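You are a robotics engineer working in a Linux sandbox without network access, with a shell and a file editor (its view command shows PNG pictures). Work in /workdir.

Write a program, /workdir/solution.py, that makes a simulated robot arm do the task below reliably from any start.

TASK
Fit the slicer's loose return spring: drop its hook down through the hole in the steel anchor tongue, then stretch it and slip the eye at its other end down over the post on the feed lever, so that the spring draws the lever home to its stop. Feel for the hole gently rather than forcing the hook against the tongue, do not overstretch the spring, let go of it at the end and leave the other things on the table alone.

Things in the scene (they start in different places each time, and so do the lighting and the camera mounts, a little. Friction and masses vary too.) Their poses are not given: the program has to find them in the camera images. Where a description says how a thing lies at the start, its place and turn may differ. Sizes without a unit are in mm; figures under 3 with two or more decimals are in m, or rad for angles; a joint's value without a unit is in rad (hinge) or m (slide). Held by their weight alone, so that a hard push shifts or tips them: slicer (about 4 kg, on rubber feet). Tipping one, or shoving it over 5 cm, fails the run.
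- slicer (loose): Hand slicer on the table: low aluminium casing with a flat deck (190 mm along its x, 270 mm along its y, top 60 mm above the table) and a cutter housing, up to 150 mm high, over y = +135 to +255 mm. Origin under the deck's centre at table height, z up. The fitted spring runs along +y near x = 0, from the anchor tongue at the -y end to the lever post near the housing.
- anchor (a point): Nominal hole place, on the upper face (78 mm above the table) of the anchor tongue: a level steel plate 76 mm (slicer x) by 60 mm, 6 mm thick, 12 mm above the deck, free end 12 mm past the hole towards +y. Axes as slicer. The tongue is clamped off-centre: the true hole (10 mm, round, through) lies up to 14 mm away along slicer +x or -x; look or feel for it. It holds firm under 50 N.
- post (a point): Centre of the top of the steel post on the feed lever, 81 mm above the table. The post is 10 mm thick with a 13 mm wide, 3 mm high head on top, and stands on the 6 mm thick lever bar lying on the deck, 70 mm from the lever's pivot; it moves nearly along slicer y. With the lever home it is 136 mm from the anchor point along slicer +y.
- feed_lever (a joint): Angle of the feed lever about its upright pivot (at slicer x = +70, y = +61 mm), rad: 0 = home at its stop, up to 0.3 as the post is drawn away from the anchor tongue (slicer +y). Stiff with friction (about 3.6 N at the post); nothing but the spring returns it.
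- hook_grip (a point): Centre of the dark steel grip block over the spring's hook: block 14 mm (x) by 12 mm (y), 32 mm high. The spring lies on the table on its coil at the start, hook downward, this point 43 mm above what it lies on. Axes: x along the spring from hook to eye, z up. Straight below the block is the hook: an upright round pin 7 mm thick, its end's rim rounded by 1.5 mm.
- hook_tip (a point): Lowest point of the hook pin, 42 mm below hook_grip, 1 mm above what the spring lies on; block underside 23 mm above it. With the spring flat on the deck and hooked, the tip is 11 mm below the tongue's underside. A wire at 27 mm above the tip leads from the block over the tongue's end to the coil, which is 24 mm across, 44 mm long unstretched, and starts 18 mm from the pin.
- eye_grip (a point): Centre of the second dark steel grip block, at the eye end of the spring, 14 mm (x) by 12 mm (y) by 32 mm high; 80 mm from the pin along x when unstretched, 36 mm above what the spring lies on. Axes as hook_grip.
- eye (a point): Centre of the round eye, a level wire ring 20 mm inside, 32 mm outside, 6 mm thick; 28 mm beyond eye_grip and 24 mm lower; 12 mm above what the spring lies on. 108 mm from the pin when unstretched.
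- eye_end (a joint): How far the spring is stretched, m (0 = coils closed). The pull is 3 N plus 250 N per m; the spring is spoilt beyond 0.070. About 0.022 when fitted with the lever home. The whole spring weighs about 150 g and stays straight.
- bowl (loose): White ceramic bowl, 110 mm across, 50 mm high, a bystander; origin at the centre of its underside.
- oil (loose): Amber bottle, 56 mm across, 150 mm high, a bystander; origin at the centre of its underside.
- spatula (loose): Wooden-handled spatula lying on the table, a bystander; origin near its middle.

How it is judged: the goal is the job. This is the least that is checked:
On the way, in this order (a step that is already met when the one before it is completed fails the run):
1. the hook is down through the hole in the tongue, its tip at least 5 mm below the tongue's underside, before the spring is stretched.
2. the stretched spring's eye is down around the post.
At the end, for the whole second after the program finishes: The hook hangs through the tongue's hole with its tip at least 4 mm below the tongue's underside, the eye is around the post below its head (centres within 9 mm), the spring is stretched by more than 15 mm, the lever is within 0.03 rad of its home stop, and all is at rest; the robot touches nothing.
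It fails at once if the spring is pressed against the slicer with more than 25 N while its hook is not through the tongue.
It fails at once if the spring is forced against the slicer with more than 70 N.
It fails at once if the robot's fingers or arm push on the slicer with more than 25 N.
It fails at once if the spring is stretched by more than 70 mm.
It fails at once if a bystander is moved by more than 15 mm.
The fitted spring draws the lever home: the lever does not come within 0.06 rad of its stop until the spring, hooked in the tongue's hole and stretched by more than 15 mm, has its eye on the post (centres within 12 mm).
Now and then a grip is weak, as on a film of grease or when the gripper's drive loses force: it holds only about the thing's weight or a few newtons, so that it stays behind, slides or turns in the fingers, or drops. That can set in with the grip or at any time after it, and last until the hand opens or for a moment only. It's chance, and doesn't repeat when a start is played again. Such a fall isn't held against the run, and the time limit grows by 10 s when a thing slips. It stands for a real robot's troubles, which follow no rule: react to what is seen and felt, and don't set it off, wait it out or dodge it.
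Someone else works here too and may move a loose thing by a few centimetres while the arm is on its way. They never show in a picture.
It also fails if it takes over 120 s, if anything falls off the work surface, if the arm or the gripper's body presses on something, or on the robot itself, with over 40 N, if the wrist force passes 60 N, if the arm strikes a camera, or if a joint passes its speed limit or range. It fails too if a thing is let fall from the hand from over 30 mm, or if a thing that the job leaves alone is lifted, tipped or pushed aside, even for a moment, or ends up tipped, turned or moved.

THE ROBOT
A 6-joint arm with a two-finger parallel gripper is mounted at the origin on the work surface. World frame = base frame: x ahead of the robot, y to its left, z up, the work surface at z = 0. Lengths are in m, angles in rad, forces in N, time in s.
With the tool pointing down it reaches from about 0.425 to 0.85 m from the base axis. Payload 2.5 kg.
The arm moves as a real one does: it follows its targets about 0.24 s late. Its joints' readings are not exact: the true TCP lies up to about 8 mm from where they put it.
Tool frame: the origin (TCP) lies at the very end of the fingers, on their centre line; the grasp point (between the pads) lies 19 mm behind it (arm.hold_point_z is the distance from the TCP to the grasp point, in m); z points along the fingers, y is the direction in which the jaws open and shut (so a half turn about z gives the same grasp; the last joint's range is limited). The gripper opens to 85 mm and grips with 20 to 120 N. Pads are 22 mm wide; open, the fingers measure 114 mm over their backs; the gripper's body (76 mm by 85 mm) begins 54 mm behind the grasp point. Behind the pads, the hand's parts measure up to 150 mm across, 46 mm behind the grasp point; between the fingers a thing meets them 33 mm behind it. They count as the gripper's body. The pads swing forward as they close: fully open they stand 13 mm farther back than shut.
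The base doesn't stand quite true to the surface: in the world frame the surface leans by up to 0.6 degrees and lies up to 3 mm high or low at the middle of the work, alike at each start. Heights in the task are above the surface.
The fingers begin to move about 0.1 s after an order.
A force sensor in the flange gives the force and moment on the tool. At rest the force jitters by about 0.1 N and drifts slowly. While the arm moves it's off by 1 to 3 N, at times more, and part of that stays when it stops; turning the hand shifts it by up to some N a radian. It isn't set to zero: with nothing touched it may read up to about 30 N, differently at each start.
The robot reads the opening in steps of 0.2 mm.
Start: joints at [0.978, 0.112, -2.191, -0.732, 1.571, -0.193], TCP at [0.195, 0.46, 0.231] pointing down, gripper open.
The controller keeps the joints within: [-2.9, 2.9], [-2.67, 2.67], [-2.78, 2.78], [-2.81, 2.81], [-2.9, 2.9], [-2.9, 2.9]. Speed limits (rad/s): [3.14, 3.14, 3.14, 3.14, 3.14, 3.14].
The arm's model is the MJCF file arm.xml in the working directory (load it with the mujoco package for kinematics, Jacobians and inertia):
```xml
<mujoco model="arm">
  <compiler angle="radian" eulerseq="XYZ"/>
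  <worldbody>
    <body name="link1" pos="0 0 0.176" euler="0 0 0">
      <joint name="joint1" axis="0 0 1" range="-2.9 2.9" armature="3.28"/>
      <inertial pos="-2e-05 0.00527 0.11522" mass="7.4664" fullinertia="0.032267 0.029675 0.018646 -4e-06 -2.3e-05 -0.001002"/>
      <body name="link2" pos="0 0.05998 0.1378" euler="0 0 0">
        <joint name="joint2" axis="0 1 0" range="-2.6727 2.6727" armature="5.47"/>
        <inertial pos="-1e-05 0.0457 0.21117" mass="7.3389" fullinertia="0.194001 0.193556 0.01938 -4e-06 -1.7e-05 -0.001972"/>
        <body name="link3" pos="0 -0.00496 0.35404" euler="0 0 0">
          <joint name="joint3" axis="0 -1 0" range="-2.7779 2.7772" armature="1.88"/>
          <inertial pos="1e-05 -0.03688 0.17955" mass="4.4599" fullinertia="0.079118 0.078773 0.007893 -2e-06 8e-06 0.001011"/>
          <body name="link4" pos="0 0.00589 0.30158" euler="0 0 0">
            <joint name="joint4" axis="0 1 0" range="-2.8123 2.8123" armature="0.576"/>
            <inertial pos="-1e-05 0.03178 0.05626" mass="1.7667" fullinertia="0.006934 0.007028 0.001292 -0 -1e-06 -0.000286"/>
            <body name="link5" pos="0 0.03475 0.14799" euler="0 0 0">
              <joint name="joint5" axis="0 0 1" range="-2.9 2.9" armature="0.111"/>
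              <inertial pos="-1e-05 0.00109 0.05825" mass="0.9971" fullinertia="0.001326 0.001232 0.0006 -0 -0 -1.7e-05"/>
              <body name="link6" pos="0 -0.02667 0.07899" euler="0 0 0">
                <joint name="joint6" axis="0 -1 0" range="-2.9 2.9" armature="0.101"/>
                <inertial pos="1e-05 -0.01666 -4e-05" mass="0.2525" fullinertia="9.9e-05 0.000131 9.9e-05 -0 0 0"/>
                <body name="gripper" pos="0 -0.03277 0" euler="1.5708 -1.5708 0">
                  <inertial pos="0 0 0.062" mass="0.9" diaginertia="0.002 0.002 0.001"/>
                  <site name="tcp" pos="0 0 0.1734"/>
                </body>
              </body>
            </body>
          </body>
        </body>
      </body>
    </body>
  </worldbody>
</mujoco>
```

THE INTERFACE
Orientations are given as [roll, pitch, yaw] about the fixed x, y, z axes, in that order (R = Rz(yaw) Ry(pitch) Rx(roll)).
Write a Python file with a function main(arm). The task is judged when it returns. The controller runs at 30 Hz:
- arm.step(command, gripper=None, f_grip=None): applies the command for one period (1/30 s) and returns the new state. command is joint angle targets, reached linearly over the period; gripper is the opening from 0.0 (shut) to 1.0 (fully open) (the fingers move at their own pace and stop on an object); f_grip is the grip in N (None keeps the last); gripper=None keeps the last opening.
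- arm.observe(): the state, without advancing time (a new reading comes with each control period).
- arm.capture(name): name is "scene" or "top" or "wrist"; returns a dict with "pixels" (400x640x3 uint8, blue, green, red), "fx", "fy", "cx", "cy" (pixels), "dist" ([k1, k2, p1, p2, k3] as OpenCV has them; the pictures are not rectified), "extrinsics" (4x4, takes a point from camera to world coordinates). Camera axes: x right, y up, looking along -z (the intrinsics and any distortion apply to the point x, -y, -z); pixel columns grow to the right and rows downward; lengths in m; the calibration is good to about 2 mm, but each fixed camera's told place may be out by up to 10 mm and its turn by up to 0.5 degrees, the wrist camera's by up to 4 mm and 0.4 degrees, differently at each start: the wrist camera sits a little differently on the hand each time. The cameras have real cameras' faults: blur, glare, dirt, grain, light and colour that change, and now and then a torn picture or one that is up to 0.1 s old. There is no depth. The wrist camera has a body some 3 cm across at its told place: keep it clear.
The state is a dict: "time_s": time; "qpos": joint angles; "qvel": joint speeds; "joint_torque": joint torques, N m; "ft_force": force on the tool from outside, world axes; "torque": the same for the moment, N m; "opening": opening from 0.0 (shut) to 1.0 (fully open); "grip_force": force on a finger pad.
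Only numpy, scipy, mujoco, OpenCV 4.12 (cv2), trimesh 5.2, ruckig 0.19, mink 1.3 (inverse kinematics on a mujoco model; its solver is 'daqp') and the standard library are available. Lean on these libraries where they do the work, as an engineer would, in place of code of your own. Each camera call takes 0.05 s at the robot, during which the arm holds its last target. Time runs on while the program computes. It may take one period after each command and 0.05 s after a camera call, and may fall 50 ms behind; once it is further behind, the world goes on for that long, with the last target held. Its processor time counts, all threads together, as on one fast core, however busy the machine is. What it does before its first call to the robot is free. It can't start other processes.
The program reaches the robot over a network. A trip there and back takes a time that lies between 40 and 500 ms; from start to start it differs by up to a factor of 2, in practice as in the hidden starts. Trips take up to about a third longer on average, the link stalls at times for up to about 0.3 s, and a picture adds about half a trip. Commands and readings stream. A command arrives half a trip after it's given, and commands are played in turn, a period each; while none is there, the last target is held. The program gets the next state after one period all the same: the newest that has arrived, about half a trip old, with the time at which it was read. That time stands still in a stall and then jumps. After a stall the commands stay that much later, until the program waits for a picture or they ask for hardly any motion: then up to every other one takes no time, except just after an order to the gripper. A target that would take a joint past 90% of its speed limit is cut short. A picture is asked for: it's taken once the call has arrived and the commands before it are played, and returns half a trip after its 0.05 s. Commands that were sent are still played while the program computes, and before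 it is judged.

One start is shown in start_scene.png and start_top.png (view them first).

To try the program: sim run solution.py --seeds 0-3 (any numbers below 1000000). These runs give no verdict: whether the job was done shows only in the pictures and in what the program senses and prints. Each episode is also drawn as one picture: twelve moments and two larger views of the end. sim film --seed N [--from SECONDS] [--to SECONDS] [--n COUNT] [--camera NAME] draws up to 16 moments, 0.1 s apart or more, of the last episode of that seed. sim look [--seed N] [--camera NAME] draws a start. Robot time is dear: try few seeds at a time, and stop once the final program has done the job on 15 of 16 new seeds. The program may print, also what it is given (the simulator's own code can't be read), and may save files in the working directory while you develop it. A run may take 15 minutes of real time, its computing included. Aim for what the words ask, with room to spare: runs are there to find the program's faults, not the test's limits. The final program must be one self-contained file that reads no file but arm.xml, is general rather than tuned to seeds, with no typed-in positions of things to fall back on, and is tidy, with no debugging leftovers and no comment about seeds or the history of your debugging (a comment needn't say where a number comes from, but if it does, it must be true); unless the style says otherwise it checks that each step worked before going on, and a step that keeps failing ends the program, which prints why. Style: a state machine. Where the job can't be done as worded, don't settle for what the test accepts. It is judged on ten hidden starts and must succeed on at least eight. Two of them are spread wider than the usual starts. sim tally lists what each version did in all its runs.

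View /workdir/start_scene.png

View /workdir/start_top.png

```bash
cd /workdir; ls -la; sim --help; sim run --help; sim look --help; sim film --help; nproc; python -V
```

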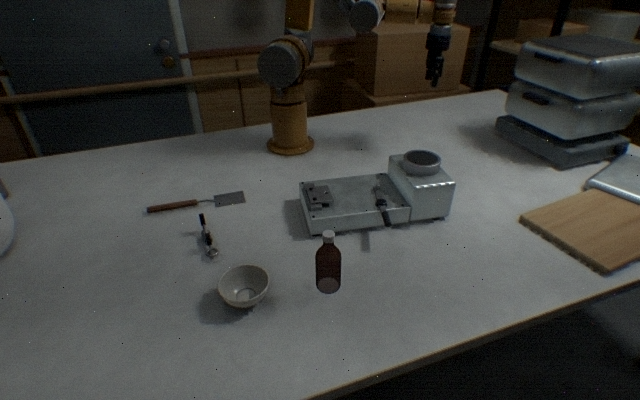

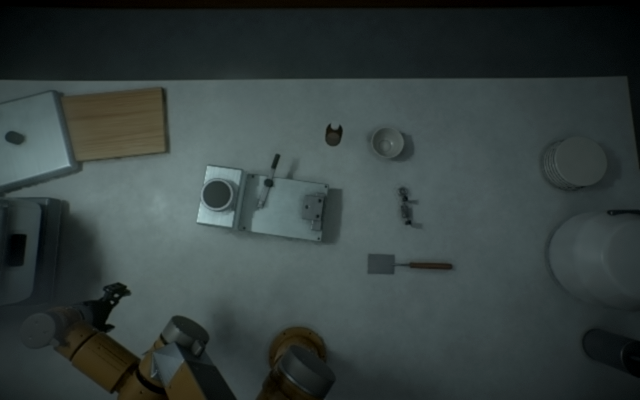

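```text
total 636
drwxr-xr-x  3 agent agent   4096 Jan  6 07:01 .
drwxr-xr-x 23 root  root    4096 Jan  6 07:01 ..
-rw-r--r--  1 agent agent   2103 Jan  1  1970 arm.xml
drwxr-xr-x  2 agent agent   4096 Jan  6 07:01 pics
-rw-r--r--  1 agent agent 390885 Jan  1  1970 start_scene.png
-rw-r--r--  1 agent agent 237674 Jan  1  1970 start_top.png
usage: sim [-h] {run,look,film,tally} ...

positional arguments:
  {run,look,film,tally}

options:
  -h, --help            show this help message and exit
usage: sim run [-h] [--seeds SEEDS] [--film] program

positional arguments:
  program

options:
  -h, --help     show this help message and exit
  --seeds SEEDS
  --film
usage: sim look [-h] [--seed SEED] [--camera CAMERA]

options:
  -h, --help       show this help message and exit
  --seed SEED
  --camera CAMERA
usage: sim film [-h] [--seed SEED] [--from START] [--to STOP] [--n N]
                [--camera CAMERA]

options:
  -h, --help       show this help message and exit
  --seed SEED
  --from START
  --to STOP
  --n N
  --camera CAMERA
4
Python 3.13.15
```

```bash
cd /workdir; for s in 0 1 2 3 4 5 6 7; do sim look --seed $s --camera top; done; sim look --seed 0 --camera wrist; sim look --seed 0; ls -la pics; sim tally
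```

```text
picture: /workdir/pics/look_1.png
picture: /workdir/pics/look_2.png
picture: /workdir/pics/look_3.png
picture: /workdir/pics/look_4.png
picture: /workdir/pics/look_5.png
picture: /workdir/pics/look_6.png
picture: /workdir/pics/look_7.png
picture: /workdir/pics/look_8.png
picture: /workdir/pics/look_9.png
picture: /workdir/pics/look_10.png
total 2724
drwxr-xr-x 2 agent agent   4096 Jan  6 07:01 .
drwxr-xr-x 3 agent agent   4096 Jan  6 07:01 ..
-rw-r--r-- 1 agent agent 248903 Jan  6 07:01 look_1.png
-rw-r--r-- 1 agent agent 442106 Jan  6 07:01 look_10.png
-rw-r--r-- 1 agent agent 244522 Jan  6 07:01 look_2.png
-rw-r--r-- 1 agent agent 291481 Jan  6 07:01 look_3.png
-rw-r--r-- 1 agent agent 251148 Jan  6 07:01 look_4.png
-rw-r--r-- 1 agent agent 242560 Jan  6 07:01 look_5.png
-rw-r--r-- 1 agent agent 249976 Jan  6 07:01 look_6.png
-rw-r--r-- 1 agent agent 298524 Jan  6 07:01 look_7.png
-rw-r--r-- 1 agent agent 243569 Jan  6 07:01 look_8.png
-rw-r--r-- 1 agent agent 248147 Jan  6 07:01 look_9.png
no runs yet
```

```bash
cd /workdir; python -c "
import cv2,numpy as np
im=[cv2.imread(f'pics/look_{i}.png') for i in range(1,11)]
print([i.shape for i in im])
cv2.imwrite('m.png',np.vstack([np.hstack(im[i:i+2]) for i in range(0,10,2)]))"
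```

View /workdir/m.png

```text
[(400, 640, 3), (400, 640, 3), (400, 640, 3), (400, 640, 3), (400, 640, 3), (400, 640, 3), (400, 640, 3), (400, 640, 3), (400, 640, 3), (400, 640, 3)]
```

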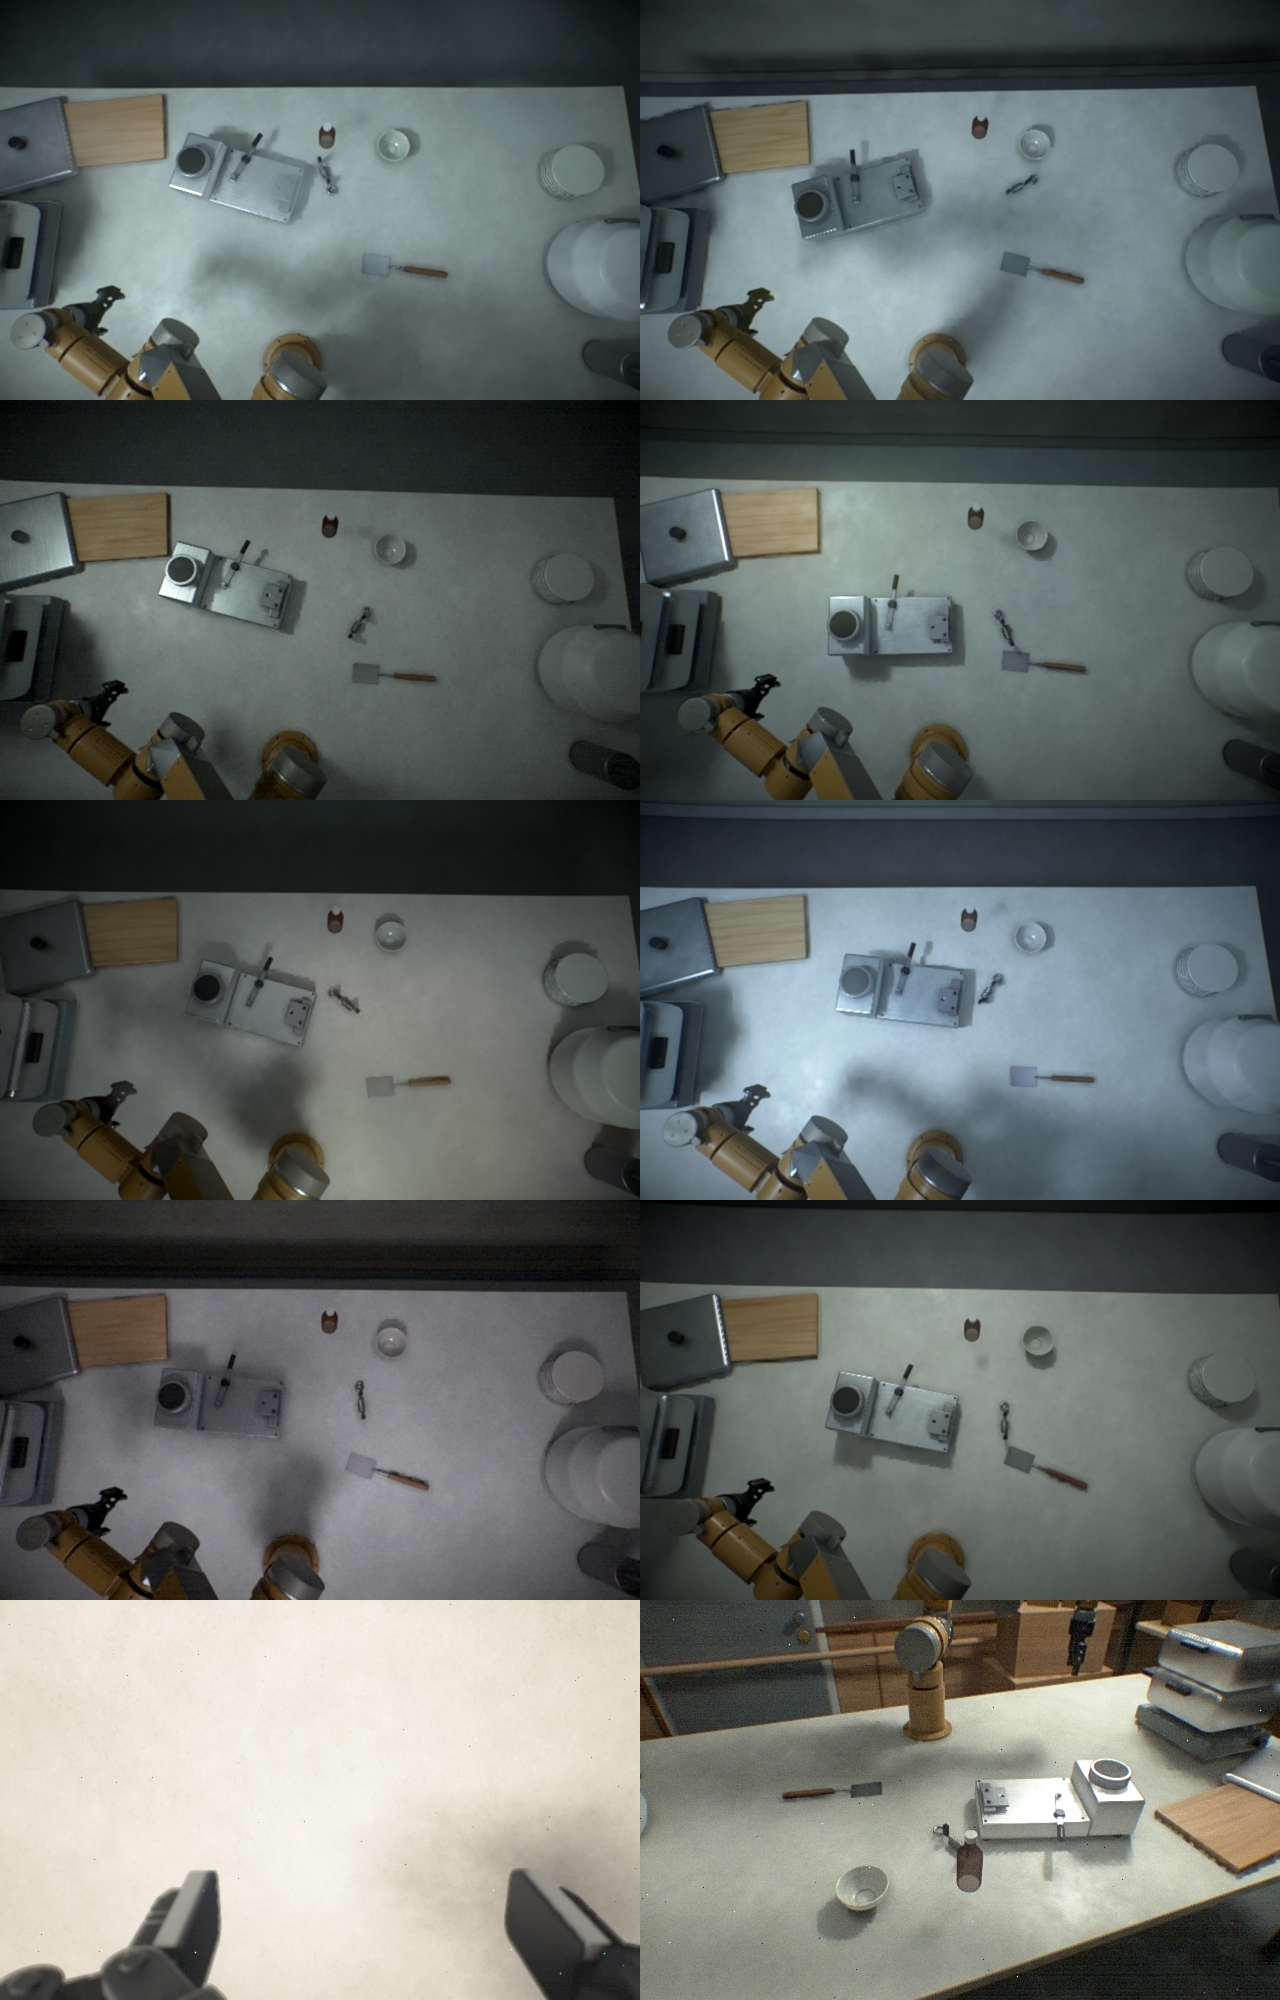

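```bash
cd /workdir; mkdir -p d; cat > e0.py <<'E'
import numpy as np, pickle, mujoco
def main(arm):
    np.set_printoptions(precision=4,suppress=True)
    s=arm.observe(); print(s, arm.hold_point_z, [a for a in dir(arm) if not a.startswith('_')])
    m=mujoco.MjModel.from_xml_path('arm.xml'); d=mujoco.MjData(m); d.qpos[:]=s['qpos']; mujoco.mj_kinematics(m,d)
    T=np.eye(4); T[:3,:3]=d.site_xmat[0].reshape(3,3); T[:3,3]=d.site_xpos[0]; print(T)
    o={}
    for n in ['scene','top','wrist']:
        c=arm.capture(n); o[n]=c; print(n,{k:v for k,v in c.items() if k!='pixels'}, arm.observe()['time_s'])
    print(np.linalg.inv(T)@np.array(c['extrinsics']))
    pickle.dump(o,open('d/e0.pkl','wb'))
    for i in range(8):
        s=arm.step(d.qpos); print(s['time_s'],s['ft_force'])
E
sim run e0.py --seeds 0; ls d pics
```

```text
seed 0: ran (3.44 s)
  peaks (forces smoothed over 0.04 s; joint_speed as a share of its limit): {'wrist_N': 0.25, 'joint_speed': 0.0}
  printed:
    {'time_s': 0.0, 'qpos': array([ 0.9774,  0.1165, -2.1981, -0.7272,  1.5708, -0.1925]), 'qvel': array([ 0.0013, -0.0049,  0.0047, -0.0064, -0.0021, -0.0002]), 'joint_torque': array([  0.1616, -25.7736,  19.6243,  -5.737 ,   0.0125,   0.0048]), 'ft_force': array([  4.3077,   8.1732, -13.6834]), 'torque': array([ 0.205 , -0.2586, -0.089 ]), 'grip_force': 0.0, 'opening': 0.9989461358313818} 0.0187 ['Unreachable', 'capture', 'hold_point_z', 'observe', 'step']
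    [[ 0.3901  0.9207 -0.0092  0.1925]
     [ 0.9206 -0.3902 -0.0138  0.4566]
     [-0.0163 -0.0031 -0.9999  0.2247]
     [ 0.      0.      0.      1.    ]]
    scene {'fx': 380.51, 'fy': 380.13, 'cx': 312.84, 'cy': 198.35, 'dist': array([0., 0., 0., 0., 0.]), 'extrinsics': array([[ 0.3297, -0.5756,  0.7483,  1.2546],
           [ 0.9441,  0.1978, -0.2637, -0.3365],
           [ 0.0038,  0.7934,  0.6087,  0.6807],
           [ 0.    ,  0.    ,  0.    ,  1.    ]])} 0.375
    top {'fx': 354.90000000000003, 'fy': 354.90000000000003, 'cx': 319.5, 'cy': 199.5, 'dist': array([-0.05,  0.06,  0.  ,  0.  ,  0.  ]), 'extrinsics': array([[-0.0102,  0.9849, -0.1729,  0.3271],
           [-0.9999, -0.009 ,  0.0077, -0.0804],
           [ 0.006 ,  0.1729,  0.9849,  1.2015],
           [ 0.    ,  0.    ,  0.    ,  1.    ]])} 0.9833
    wrist {'fx': 490.84, 'fy': 490.84, 'cx': 316.42, 'cy': 177.2, 'dist': array([0., 0., 0., 0., 0.]), 'extrinsics': array([[ 0.9206,  0.3707,  0.1226,  0.2107],
           [-0.3904,  0.877 ,  0.2802,  0.5321],
           [-0.0037, -0.3058,  0.9521,  0.3673],
           [ 0.    ,  0.    ,  0.    ,  1.    ]])} 1.525
    [[-0.0002  0.9569  0.2903  0.0744]
     [ 1.      0.      0.0006 -0.0132]
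     [ 0.0006  0.2903 -0.9569 -0.1439]
     [ 0.      0.      0.      1.    ]]
    1.5583 [  4.2456   8.089  -13.8436]
    1.5917 [  4.3596   8.0999 -13.6302]
    1.6083 [  4.3806   8.1985 -13.6442]
    1.6417 [  4.4733   7.9999 -13.6205]
    1.675 [  4.2543   8.1352 -13.6346]
    1.7333 [  4.2938   8.1899 -13.8194]
    1.7667 [  4.4215   8.08   -13.7903]
    1.7917 [  4.4039   8.3623 -13.8136]
seed 0 drawn, picture: /workdir/pics/film_1_0.png
1 run
d:
e0.pkl

pics:
film_1_0.png
look_1.png
look_10.png
look_2.png
look_3.png
look_4.png
look_5.png
look_6.png
look_7.png
look_8.png
look_9.png
```

```bash
cd /workdir; cat > t0.py <<'E'
import pickle,cv2,numpy as np
o=pickle.load(open('d/e0.pkl','rb'));c=o['top']
K=np.array([[c['fx'],0,c['cx']],[0,c['fy'],c['cy']],[0,0,1]])
E=np.array(c['extrinsics'])
def bp(u,v,z):
    x,y=cv2.undistortPoints(np.array([[[u,v]]],float),K,np.array(c['dist']))[0,0]
    d=E[:3,:3]@[x,-y,-1];return (E[:3,3]+d*(z-E[2,3])/d[2]).round(3)
for p in [(320,160,.04),(333,191,.012),(284,189,.078),(233,179,.08),(327,135,.05),(393,146,.03),(400,268,0)]: print(p,bp(*p))
cv2.imwrite('m.png',cv2.resize(c['pixels'][110:240,150:370],None,fx=6,fy=6,interpolation=cv2.INTER_CUBIC))
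E
python t0.py
```

View /workdir/m.png

```text
(320, 160, 0.04) [ 0.667 -0.093  0.04 ]
(333, 191, 0.012) [ 0.565 -0.136  0.012]
(284, 189, 0.078) [0.56  0.025 0.078]
(233, 179, 0.08) [0.594 0.191 0.08 ]
(327, 135, 0.05) [ 0.752 -0.117  0.05 ]
(393, 146, 0.03) [ 0.718 -0.346  0.03 ]
(400, 268, 0) [ 0.303 -0.356  0.   ]
```

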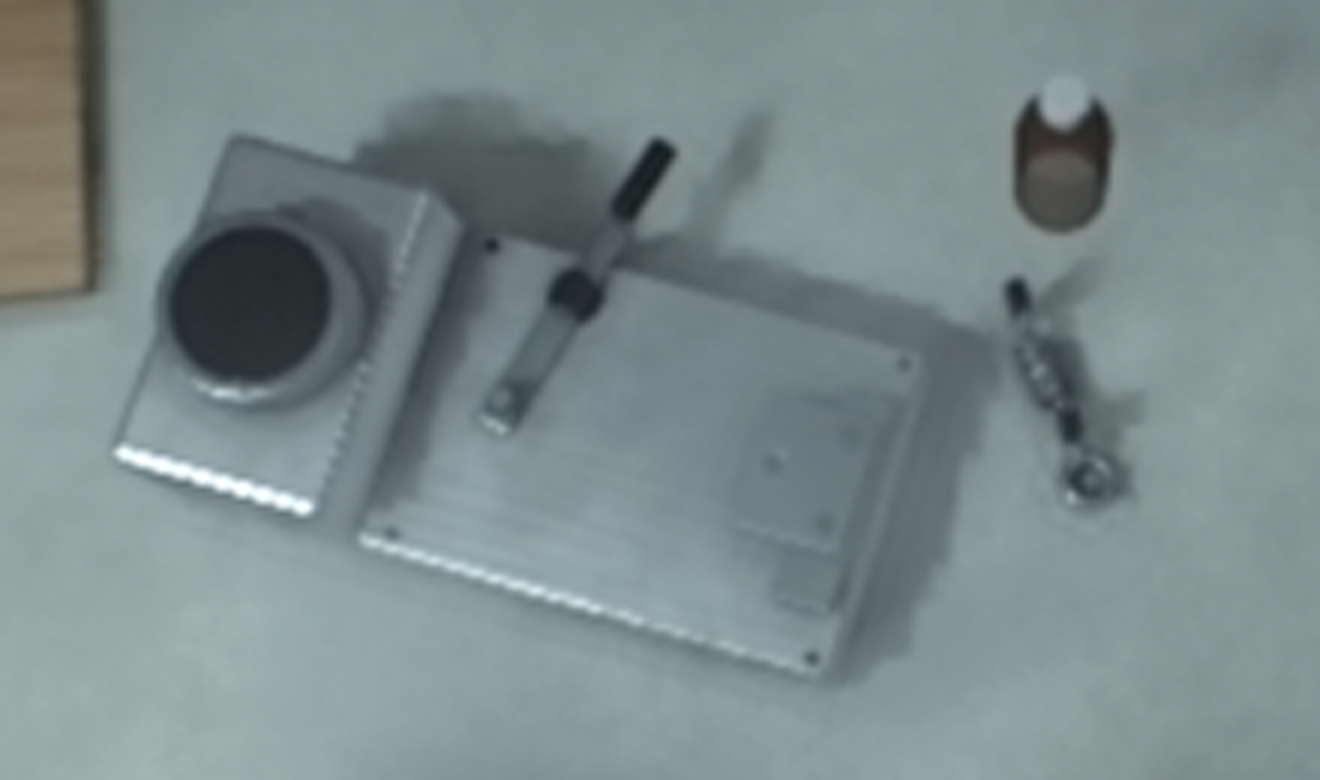

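```bash
cd /workdir; cat > base.py <<'E'
import numpy as np, mujoco, cv2, pickle
from scipy.spatial.transform import Rotation as Rot
DT=1/30
def pose(p,yaw,pitch=0.):
    T=np.eye(4); T[:3,:3]=Rot.from_euler('xyz',[np.pi,pitch,yaw]).as_matrix(); T[:3,3]=p; return T
class R:
    def __init__(s,arm):
        s.arm=arm; s.m=mujoco.MjModel.from_xml_path('arm.xml'); s.d=mujoco.MjData(s.m)
        s.s=arm.observe(); s.q=np.array(s.s['qpos']); s.log=[]; s.pics=[]
    def fk(s,q):
        s.d.qpos[:]=q; mujoco.mj_kinematics(s.m,s.d)
        T=np.eye(4); T[:3,:3]=s.d.site_xmat[0].reshape(3,3); T[:3,3]=s.d.site_xpos[0]; return T
    def ik(s,T,q):
        q=q.copy(); J=np.zeros((6,6))
        for i in range(50):
            C=s.fk(q); e=np.r_[T[:3,3]-C[:3,3],Rot.from_matrix(T[:3,:3]@C[:3,:3].T).as_rotvec()]
            if abs(e).max()<1e-6: break
            mujoco.mj_comPos(s.m,s.d); mujoco.mj_jacSite(s.m,s.d,J[:3],J[3:],0)
            dq=np.linalg.solve(J.T@J+1e-6*np.eye(6),J.T@e); q+=dq*min(1,.4/abs(dq).max())
        return q
    def step(s,q,g=None,f=None):
        s.q=q; s.s=s.arm.step(q,g,f); s.log.append((q.copy(),s.s))
    def wait(s,t,g=None,f=None):
        for i in range(int(t/DT)): s.step(s.q,g,f)
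    def goal(s,T):
        az=np.arctan2(T[1,3],T[0,3]); y=np.arctan2(T[1,0],T[0,0])
        return s.ik(T,np.array([az-.1,.3,-1.6,-.4,1.571,(az-y+np.pi)%(2*np.pi)-np.pi]))
    def movej(s,T,v=1.2):
        q0=s.q.copy(); q1=s.goal(T); n=int(max(.8,1.9*abs((q1-q0)*[1.3,1.3,1.3,1,1,.55]).max()/v)/DT)
        for t in np.arange(1,n+1)/n: s.step(q0+(q1-q0)*t**3*(10-15*t+6*t*t))
    def movel(s,T,dur):
        A=s.fk(s.q); w=Rot.from_matrix(T[:3,:3]@A[:3,:3].T).as_rotvec(); n=int(dur/DT)
        for t in np.arange(1,n+1)/n:
            u=t**3*(10-15*t+6*t*t); C=np.eye(4); C[:3,3]=A[:3,3]+u*(T[:3,3]-A[:3,3]); C[:3,:3]=Rot.from_rotvec(w*u).as_matrix()@A[:3,:3]
            s.step(s.ik(C,s.q))
    def cap(s,n='wrist',settle=.6):
        s.wait(settle); c=s.arm.capture(n); s.wait(.1); c['T']=s.fk(s.s['qpos']); c['Tc']=s.fk(s.q); c['name']=n; c['s']=s.s; s.pics.append(c); return c
    def save(s,f): pickle.dump((s.pics,s.log),open(f,'wb'))
E
cat > e1b.py <<'E'
def main(arm):
    np.set_printoptions(precision=4,suppress=True,linewidth=150)
    r=R(arm); D=np.radians
    def view(c,yaw,z):
        p=np.array([c[0]-.02*np.cos(yaw),c[1]-.02*np.sin(yaw),z]); r.movej(pose(p,yaw)); k=r.cap(); print(r.s['time_s'],r.q,(k['T']-k['Tc'])[:3,3],r.s['ft_force'],r.s['torque']);print((np.linalg.inv(k['T'])@k['extrinsics'])[:3].ravel())
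    view((.575,.13),D(75),.30)
    view((.59,.19),D(75),.17)
    view((.56,.025),D(75),.13)
    view((.56,.025),D(-15),.13)
    view((.56,.06),D(-105),.2)
    view((.56,.025),D(-105),.13)
    r.movej(pose([.56,.025,.22],D(-105)))
    view((.615,-.115),D(-105),.2)
    view((.615,-.115),D(-157),.12)
    view((.615,-.115),D(23),.12)
    r.cap('top');r.cap('scene')
    r.save('d/e1.pkl')
E
cat base.py e1b.py > e1.py; sim run e1.py --seeds 0
cat > show.py <<'E'
import sys,pickle,cv2,numpy as np
P,_=pickle.load(open(sys.argv[1],'rb'))
im=[p['pixels'] for p in P]
if len(sys.argv)>2: im=[im[int(i)] for i in sys.argv[2].split(',')]
while len(im)%3: im.append(im[0]*0)
cv2.imwrite('m.png',np.vstack([np.hstack(im[i:i+3]) for i in range(0,len(im),3)]))
E
python show.py d/e1.pkl
```

View /workdir/m.png

```text
seed 0: ran (27.93 s)
  peaks (forces smoothed over 0.04 s; joint_speed as a share of its limit): {'wrist_N': 1.35, 'joint_speed': 0.67}
  printed:
    3.0 [ 0.0263  0.2056 -1.8019 -0.4367  1.5708 -1.2827] [-0.      0.0001 -0.    ] [  3.0541   8.4582 -13.7158] [ 0.2143 -0.2274 -0.0912]
    [ 0.0001  0.9569  0.2905  0.0747  1.     -0.0003  0.0007 -0.0134  0.0007  0.2905 -0.9569 -0.1437]
    5.1167 [ 0.1263  0.5009 -1.8948 -0.8249  1.5708 -1.1827] [ 0.0001 -0.      0.0002] [  2.8348   8.317  -13.32  ] [ 0.2006 -0.2111 -0.0806]
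    [-0.0004  0.957   0.2902  0.0741  1.      0.0003  0.0001 -0.0129 -0.      0.2902 -0.957  -0.1445]
    7.1583 [-0.163   0.4998 -2.1216 -1.0506  1.5708 -1.472 ] [-0.      0.0002 -0.0002] [  2.9556   9.0911 -13.2075] [ 0.2156 -0.2041 -0.101 ]
    [ 0.0002  0.9569  0.2904  0.075   1.     -0.0003  0.0003 -0.0132  0.0003  0.2904 -0.9569 -0.144 ]
    9.85 [-0.1218  0.4777 -2.1689 -1.0757  1.5708  0.14  ] [ 0. -0.  0.] [ 11.8045  -1.3044 -13.4196] [-0.1846 -0.3298 -0.1148]
    [ 0.0018  0.9569  0.2903  0.0744  1.     -0.0019  0.     -0.0131  0.0006  0.2903 -0.9569 -0.1438]
    12.55 [-0.029   0.3529 -2.003  -0.7851  1.5708  1.8036] [-0. -0. -0.] [  2.0841  -9.3817 -13.6233] [-0.2606  0.0319 -0.0615]
    [ 0.0018  0.9569  0.2904  0.0744  1.     -0.0019 -0.0002 -0.0132  0.0003  0.2904 -0.9569 -0.1435]
    14.6333 [-0.0913  0.5201 -2.0784 -1.0277  1.5708  1.7413] [0.0001 0.     0.0001] [  2.1096  -9.5713 -13.2564] [-0.27    0.0341 -0.0621]
    [-0.0001  0.9569  0.2905  0.0742  1.     -0.0002  0.001  -0.0132  0.001   0.2905 -0.9569 -0.1442]
    17.5583 [-0.3061  0.4792 -1.7952 -0.7036  1.5708  1.5265] [-0.      0.0001  0.    ] [  1.8411  -9.5493 -13.6923] [-0.2927  0.0606 -0.075 ]
    [ 0.0002  0.9569  0.2904  0.0738  1.     -0.0004  0.0006 -0.013   0.0007  0.2904 -0.9569 -0.144 ]
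    19.675 [-0.3171  0.6768 -1.7979 -0.9039  1.5708  2.4231] [ 0.     -0.      0.0001] [ -4.7137  -5.4437 -13.1572] [-0.0735  0.1809 -0.0528]
    [ 0.002   0.9569  0.2905  0.0742  1.     -0.0021  0.0001 -0.0134  0.0007  0.2905 -0.9569 -0.1441]
    23.7167 [-0.3607  0.6181 -1.927  -0.9743  1.5708 -0.7622] [ 0. -0. -0.] [  9.9373   5.1018 -13.5266] [ 0.0173 -0.3567 -0.1049]
    [-0.0013  0.9569  0.2905  0.0744  1.      0.0011  0.001  -0.0131  0.0006  0.2905 -0.9569 -0.1437]
seed 0 drawn, picture: /workdir/pics/film_2_0.png
1 run
```

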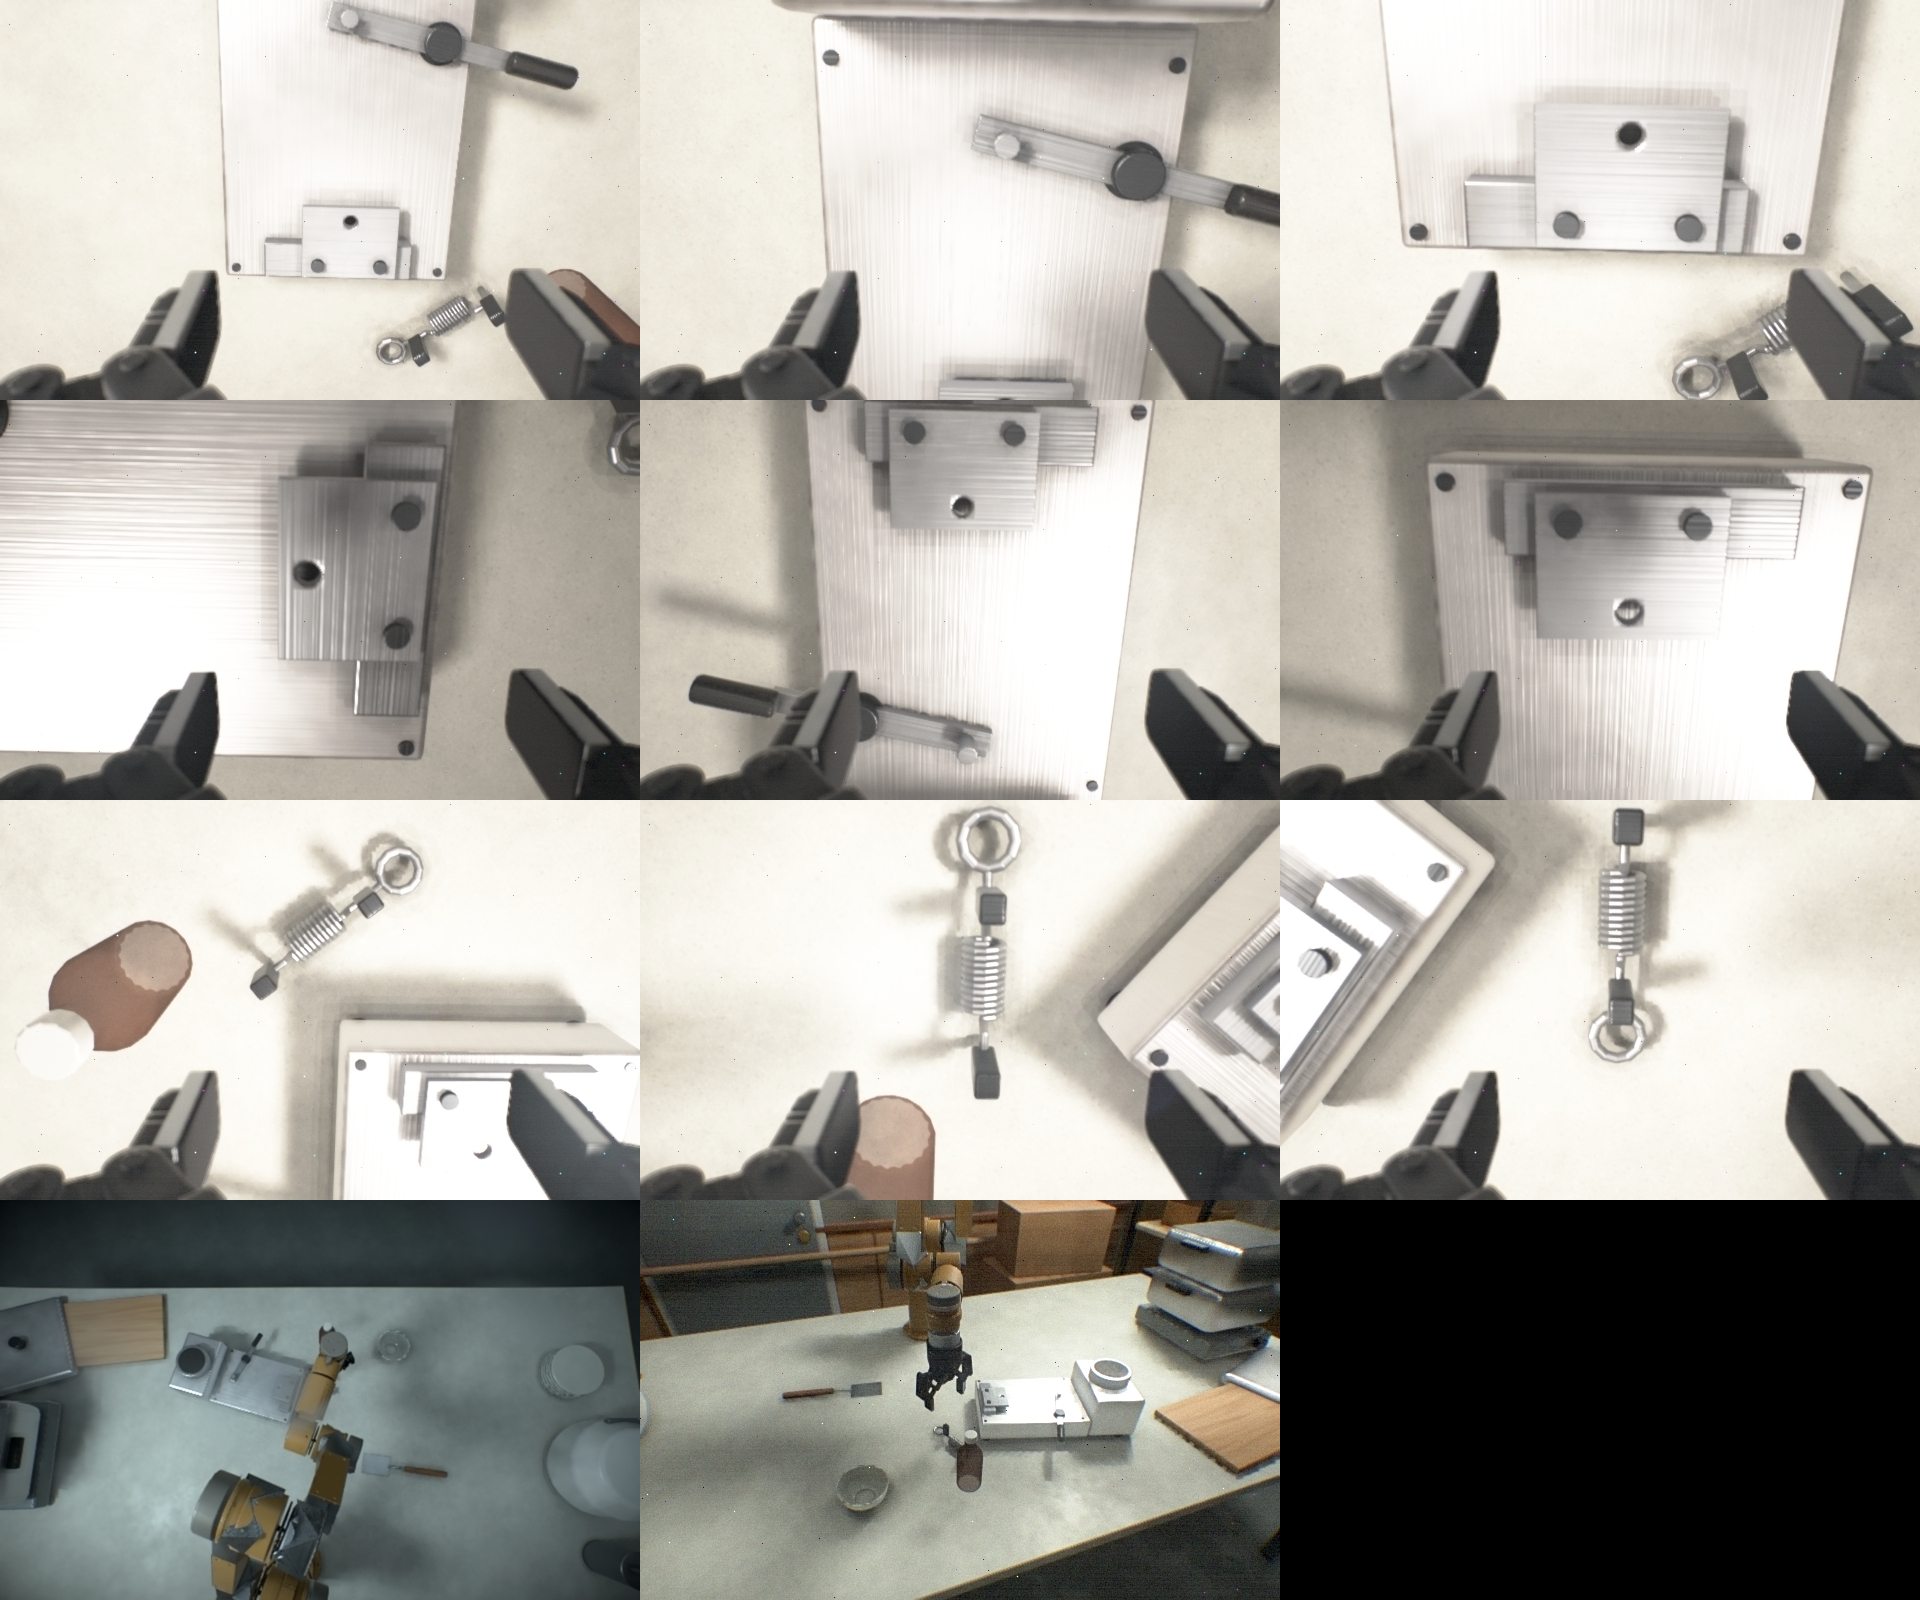

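```bash
cd /workdir; cat > t1.py <<'E'
import pickle,cv2,numpy as np
from scipy.optimize import least_squares
from scipy.spatial.transform import Rotation as Rot
np.set_printoptions(precision=1,suppress=True,linewidth=150)
P,L=pickle.load(open('d/e1.pkl','rb'))
off=lambda i:np.array([640*(i%3),400*(i//3)])
obs={'hole':{0:(350,221),2:(1631,135),3:(307,572),4:(962,506),5:(1629,611)},
'sL':{0:(317.5,266),2:(1566,226),3:(397,635),4:(1014,433),5:(1697,524)},
'sR':{0:(380,268),2:(1689,229),3:(407,516),4:(913,432),5:(1567,523)},
'dL':{0:(236,267.5),2:(1418,232),3:(406,748),4:(1139,412),5:(1853,489)},
'dR':{0:(437,272.5),2:(1792,241),4:(819,404),5:(1444,482)},
'uL':{1:(831,58),4:(1092,786)},'uR':{1:(1177,65)},
'piv':{0:(442,44),1:(1138,175)},'post':{0:(350,18),1:(1007,146),4:(967,754)},
'tFL':{0:(303,206),2:(1535,104),3:(279,659),4:(1034,528),5:(1720,639)},'tFR':{0:(399,208),2:(1729,108),3:(279,478),4:(891,527),5:(1537,638)},
'hend':{0:(578,78),4:(690,688)},'hst':{0:(507,62),1:(1228,199),4:(772,703)},'bend':{0:(331,14),1:(976,133),4:(990,742)}}
def pr(c,X,h):
    E=np.array(c['extrinsics']); x=E[:3,:3].T@(X-E[:3,3])-h[:3]; x=Rot.from_rotvec(h[3:]).inv().apply(x)
    return np.array([c['cx']+c['fx']*x[0]/-x[2],c['cy']-c['fy']*x[1]/-x[2]])
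N=list(obs)
def res(v):
    h=v[:6];r=list(h[:3]/.002)+list(h[3:]/.004)
    for k,n in enumerate(N):
        X=v[6+3*k:9+3*k]; r.append((X[2]-.07)/.1)
        for i,u in obs[n].items(): r+=list(pr(P[i],X,h)-(np.array(u)-off(i)))
    r.append((v[6+3*N.index('uR')+2]-v[6+3*N.index('dR')+2])*1000)
    return np.array(r)
s=least_squares(res,np.r_[np.zeros(6),np.tile([.57,.1,.07],len(N))]);print(s.x[:6]*1000,np.std(s.fun))
X=dict(zip(N,s.x[6:].reshape(-1,3)*1000))
ex=X['dR']-X['dL'];ex/=np.linalg.norm(ex);ey=X['uL']-X['dL'];ey-=ex*(ex@ey);ey/=np.linalg.norm(ey);Rm=np.c_[ex,ey,np.cross(ex,ey)];o=(X['dL']+X['dR'])/2+Rm@[0,125,-61]
print(Rm.round(3).tolist(),o)
for n in N: print(n,X[n],Rm.T@(X[n]-o))
cv2.imwrite('m.png',np.hstack([cv2.resize(P[7]['pixels'][0:320,290:410],None,fx=4,fy=4,interpolation=2),cv2.resize(P[8]['pixels'][0:320,280:400],None,fx=4,fy=4,interpolation=2),cv2.resize(P[0]['pixels'][240:400,360:520],None,fx=8,fy=8,interpolation=2)]))
E
python t1.py
```

View /workdir/m.png

```text
[-0.5  1.4  0.3  2.8 -2.9 -5.5] 0.735910853179674
[[0.959, 0.283, -0.015], [-0.283, 0.959, 0.01], [0.017, -0.005, 1.0]] [578.6 114.7   6.5]
hole [564.8  41.1  82.7] [  8.8 -74.9  75.7]
sL [530.   11.9  86.3] [ -16.2 -112.7   79.6]
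sR [578.2  -2.   88.5] [  34.  -112.4   80.9]
dL [460.8  19.4  66.7] [ -85.1 -125.    61. ]
dR [623.9 -28.7  69.5] [  85.1 -125.    61. ]
uL [529.3 250.3  65.5] [-84.6 115.9  61. ]
uR [692.2 202.5  69.5] [ 85.2 116.1  62.2]
piv [662.9 154.   75.1] [70.9 61.3 67.7]
post [601.7 189.   85.2] [ 2.4 77.5 79. ]
tFL [531.2  62.8  83.7] [-29.5 -63.5  77.4]
tFR [604.2  41.7  84.6] [ 46.5 -63.2  77. ]
hend [752.8 104.8  78. ] [171.1  39.4  68.8]
hst [707.  128.7  75.4] [120.4  49.4  67.2]
bend [588.8 195.6  69.1] [-12.1  80.3  63.2]
```

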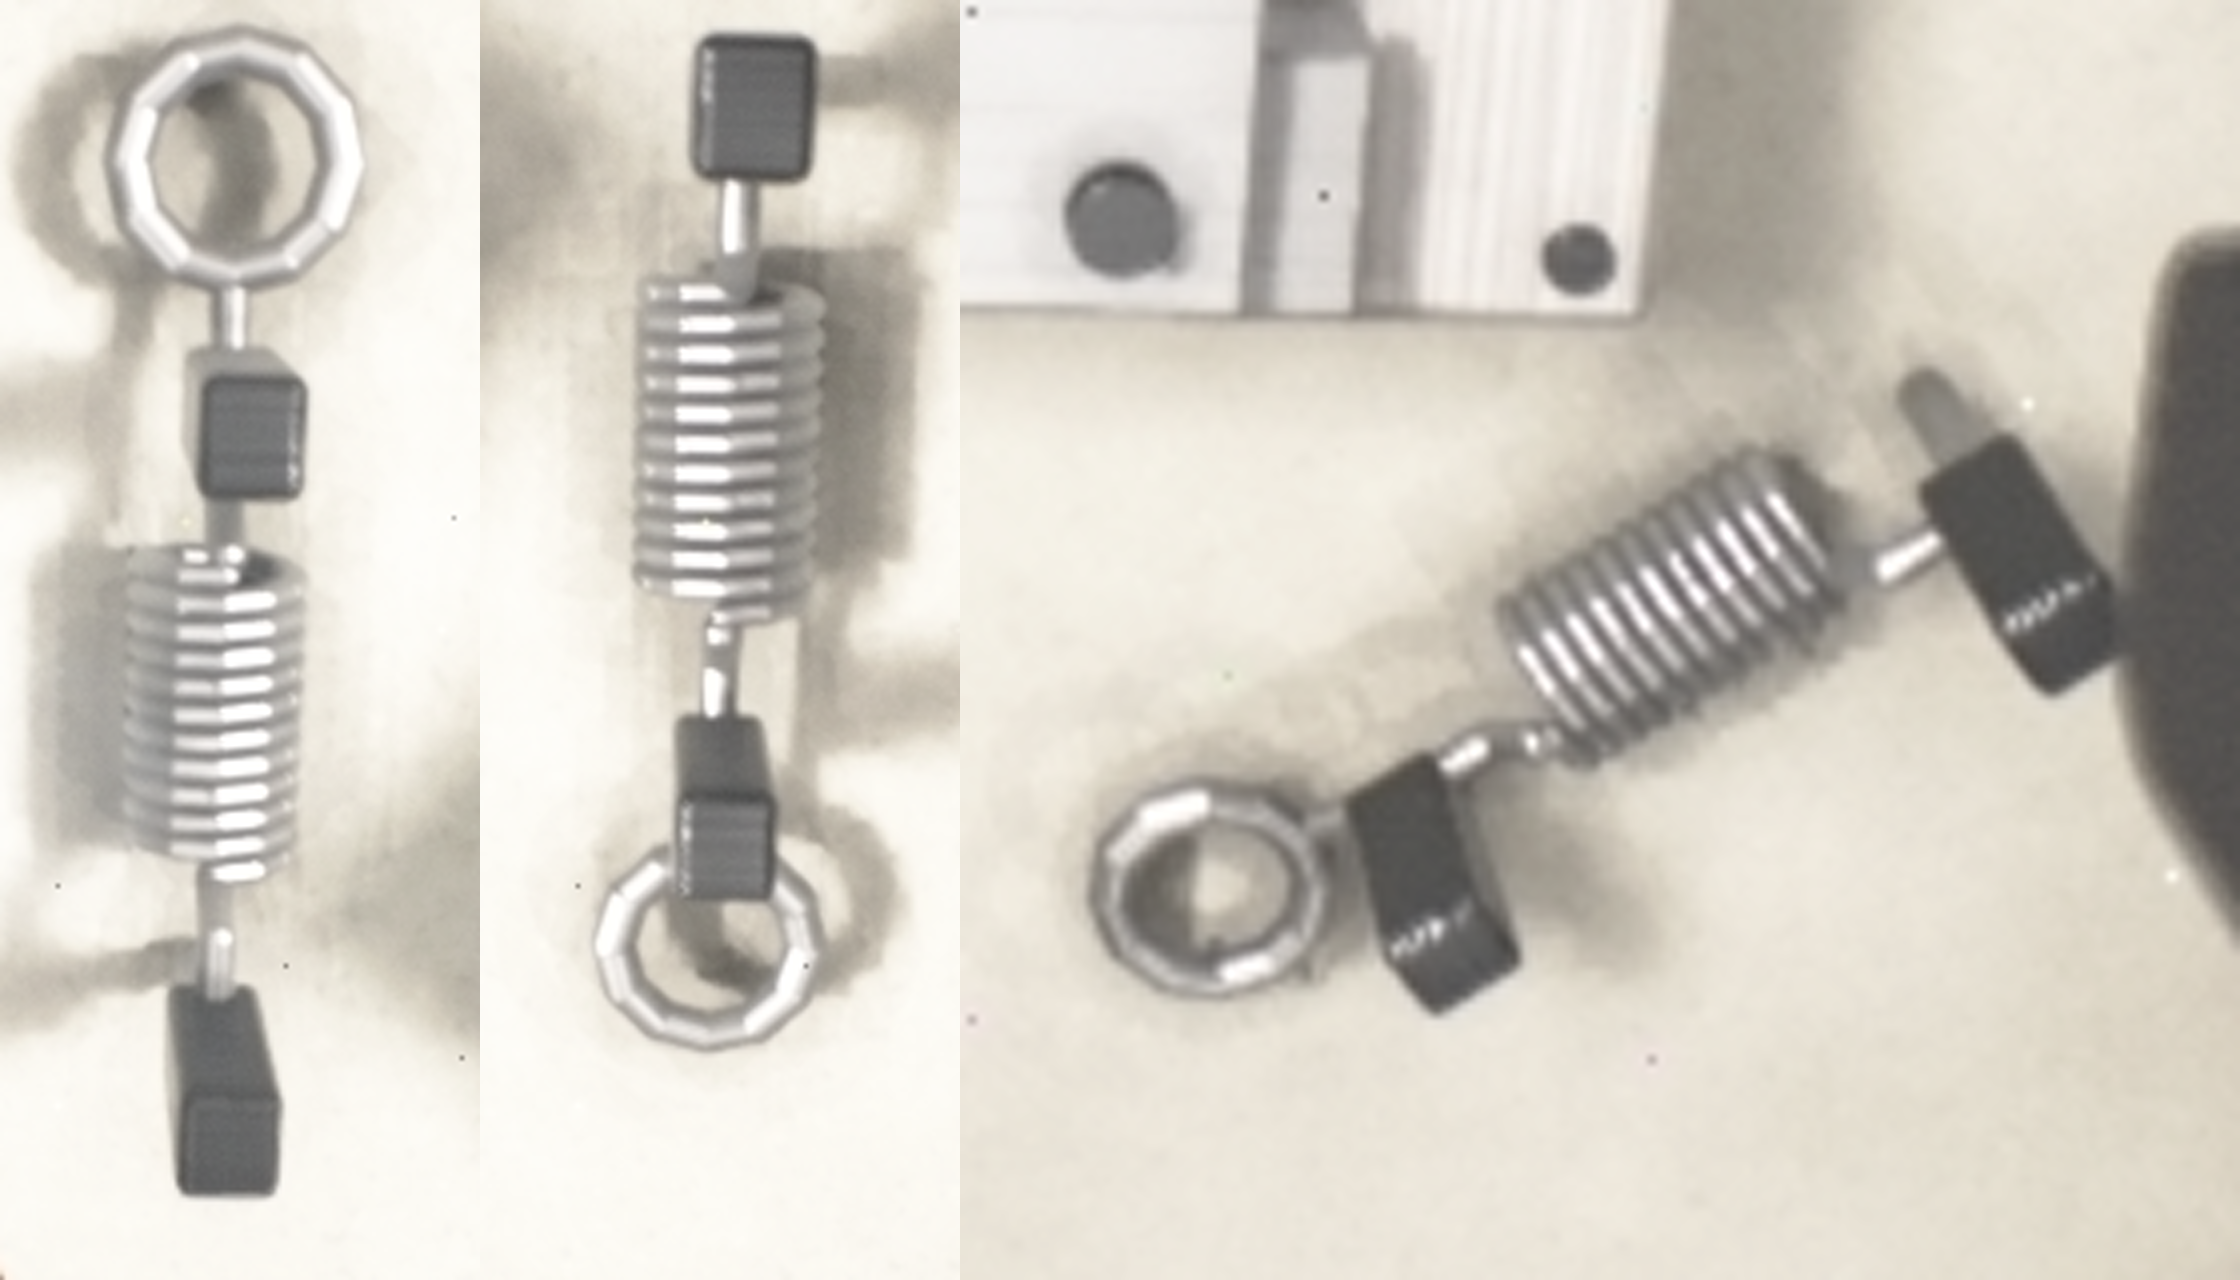

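```bash
cd /workdir; cat >> t1.py <<'E'
h=s.x[:6]
for n,o in {'hb':{7:(347.5,286.3),8:(348.7,27),6:(262,187)},'eb':{7:(353.2,109),8:(341.3,212),6:(371,104)},'ring':{7:(348.7,40),8:(337,235),6:(399,71),0:(391,351)}}.items():
    r=least_squares(lambda X:np.concatenate([pr(P[i],X,h)-u for i,u in o.items()]),[.6,-.1,.04]);print(n,r.x*1000,r.fun)
E
python t1.py | tail -3
```

```text
hb [667.2 -92.5  63.6] [-0.9  0.1 -0.  -0.4  1.4  0.4]
eb [ 592.7 -122.2   55.4] [-0.7 -0.3 -0.1 -0.   0.3  1. ]
ring [ 567.6 -132.6   18.8] [-0.3  0.5 -0.2  0.2  0.  -0.  -0.9  0.1]
```

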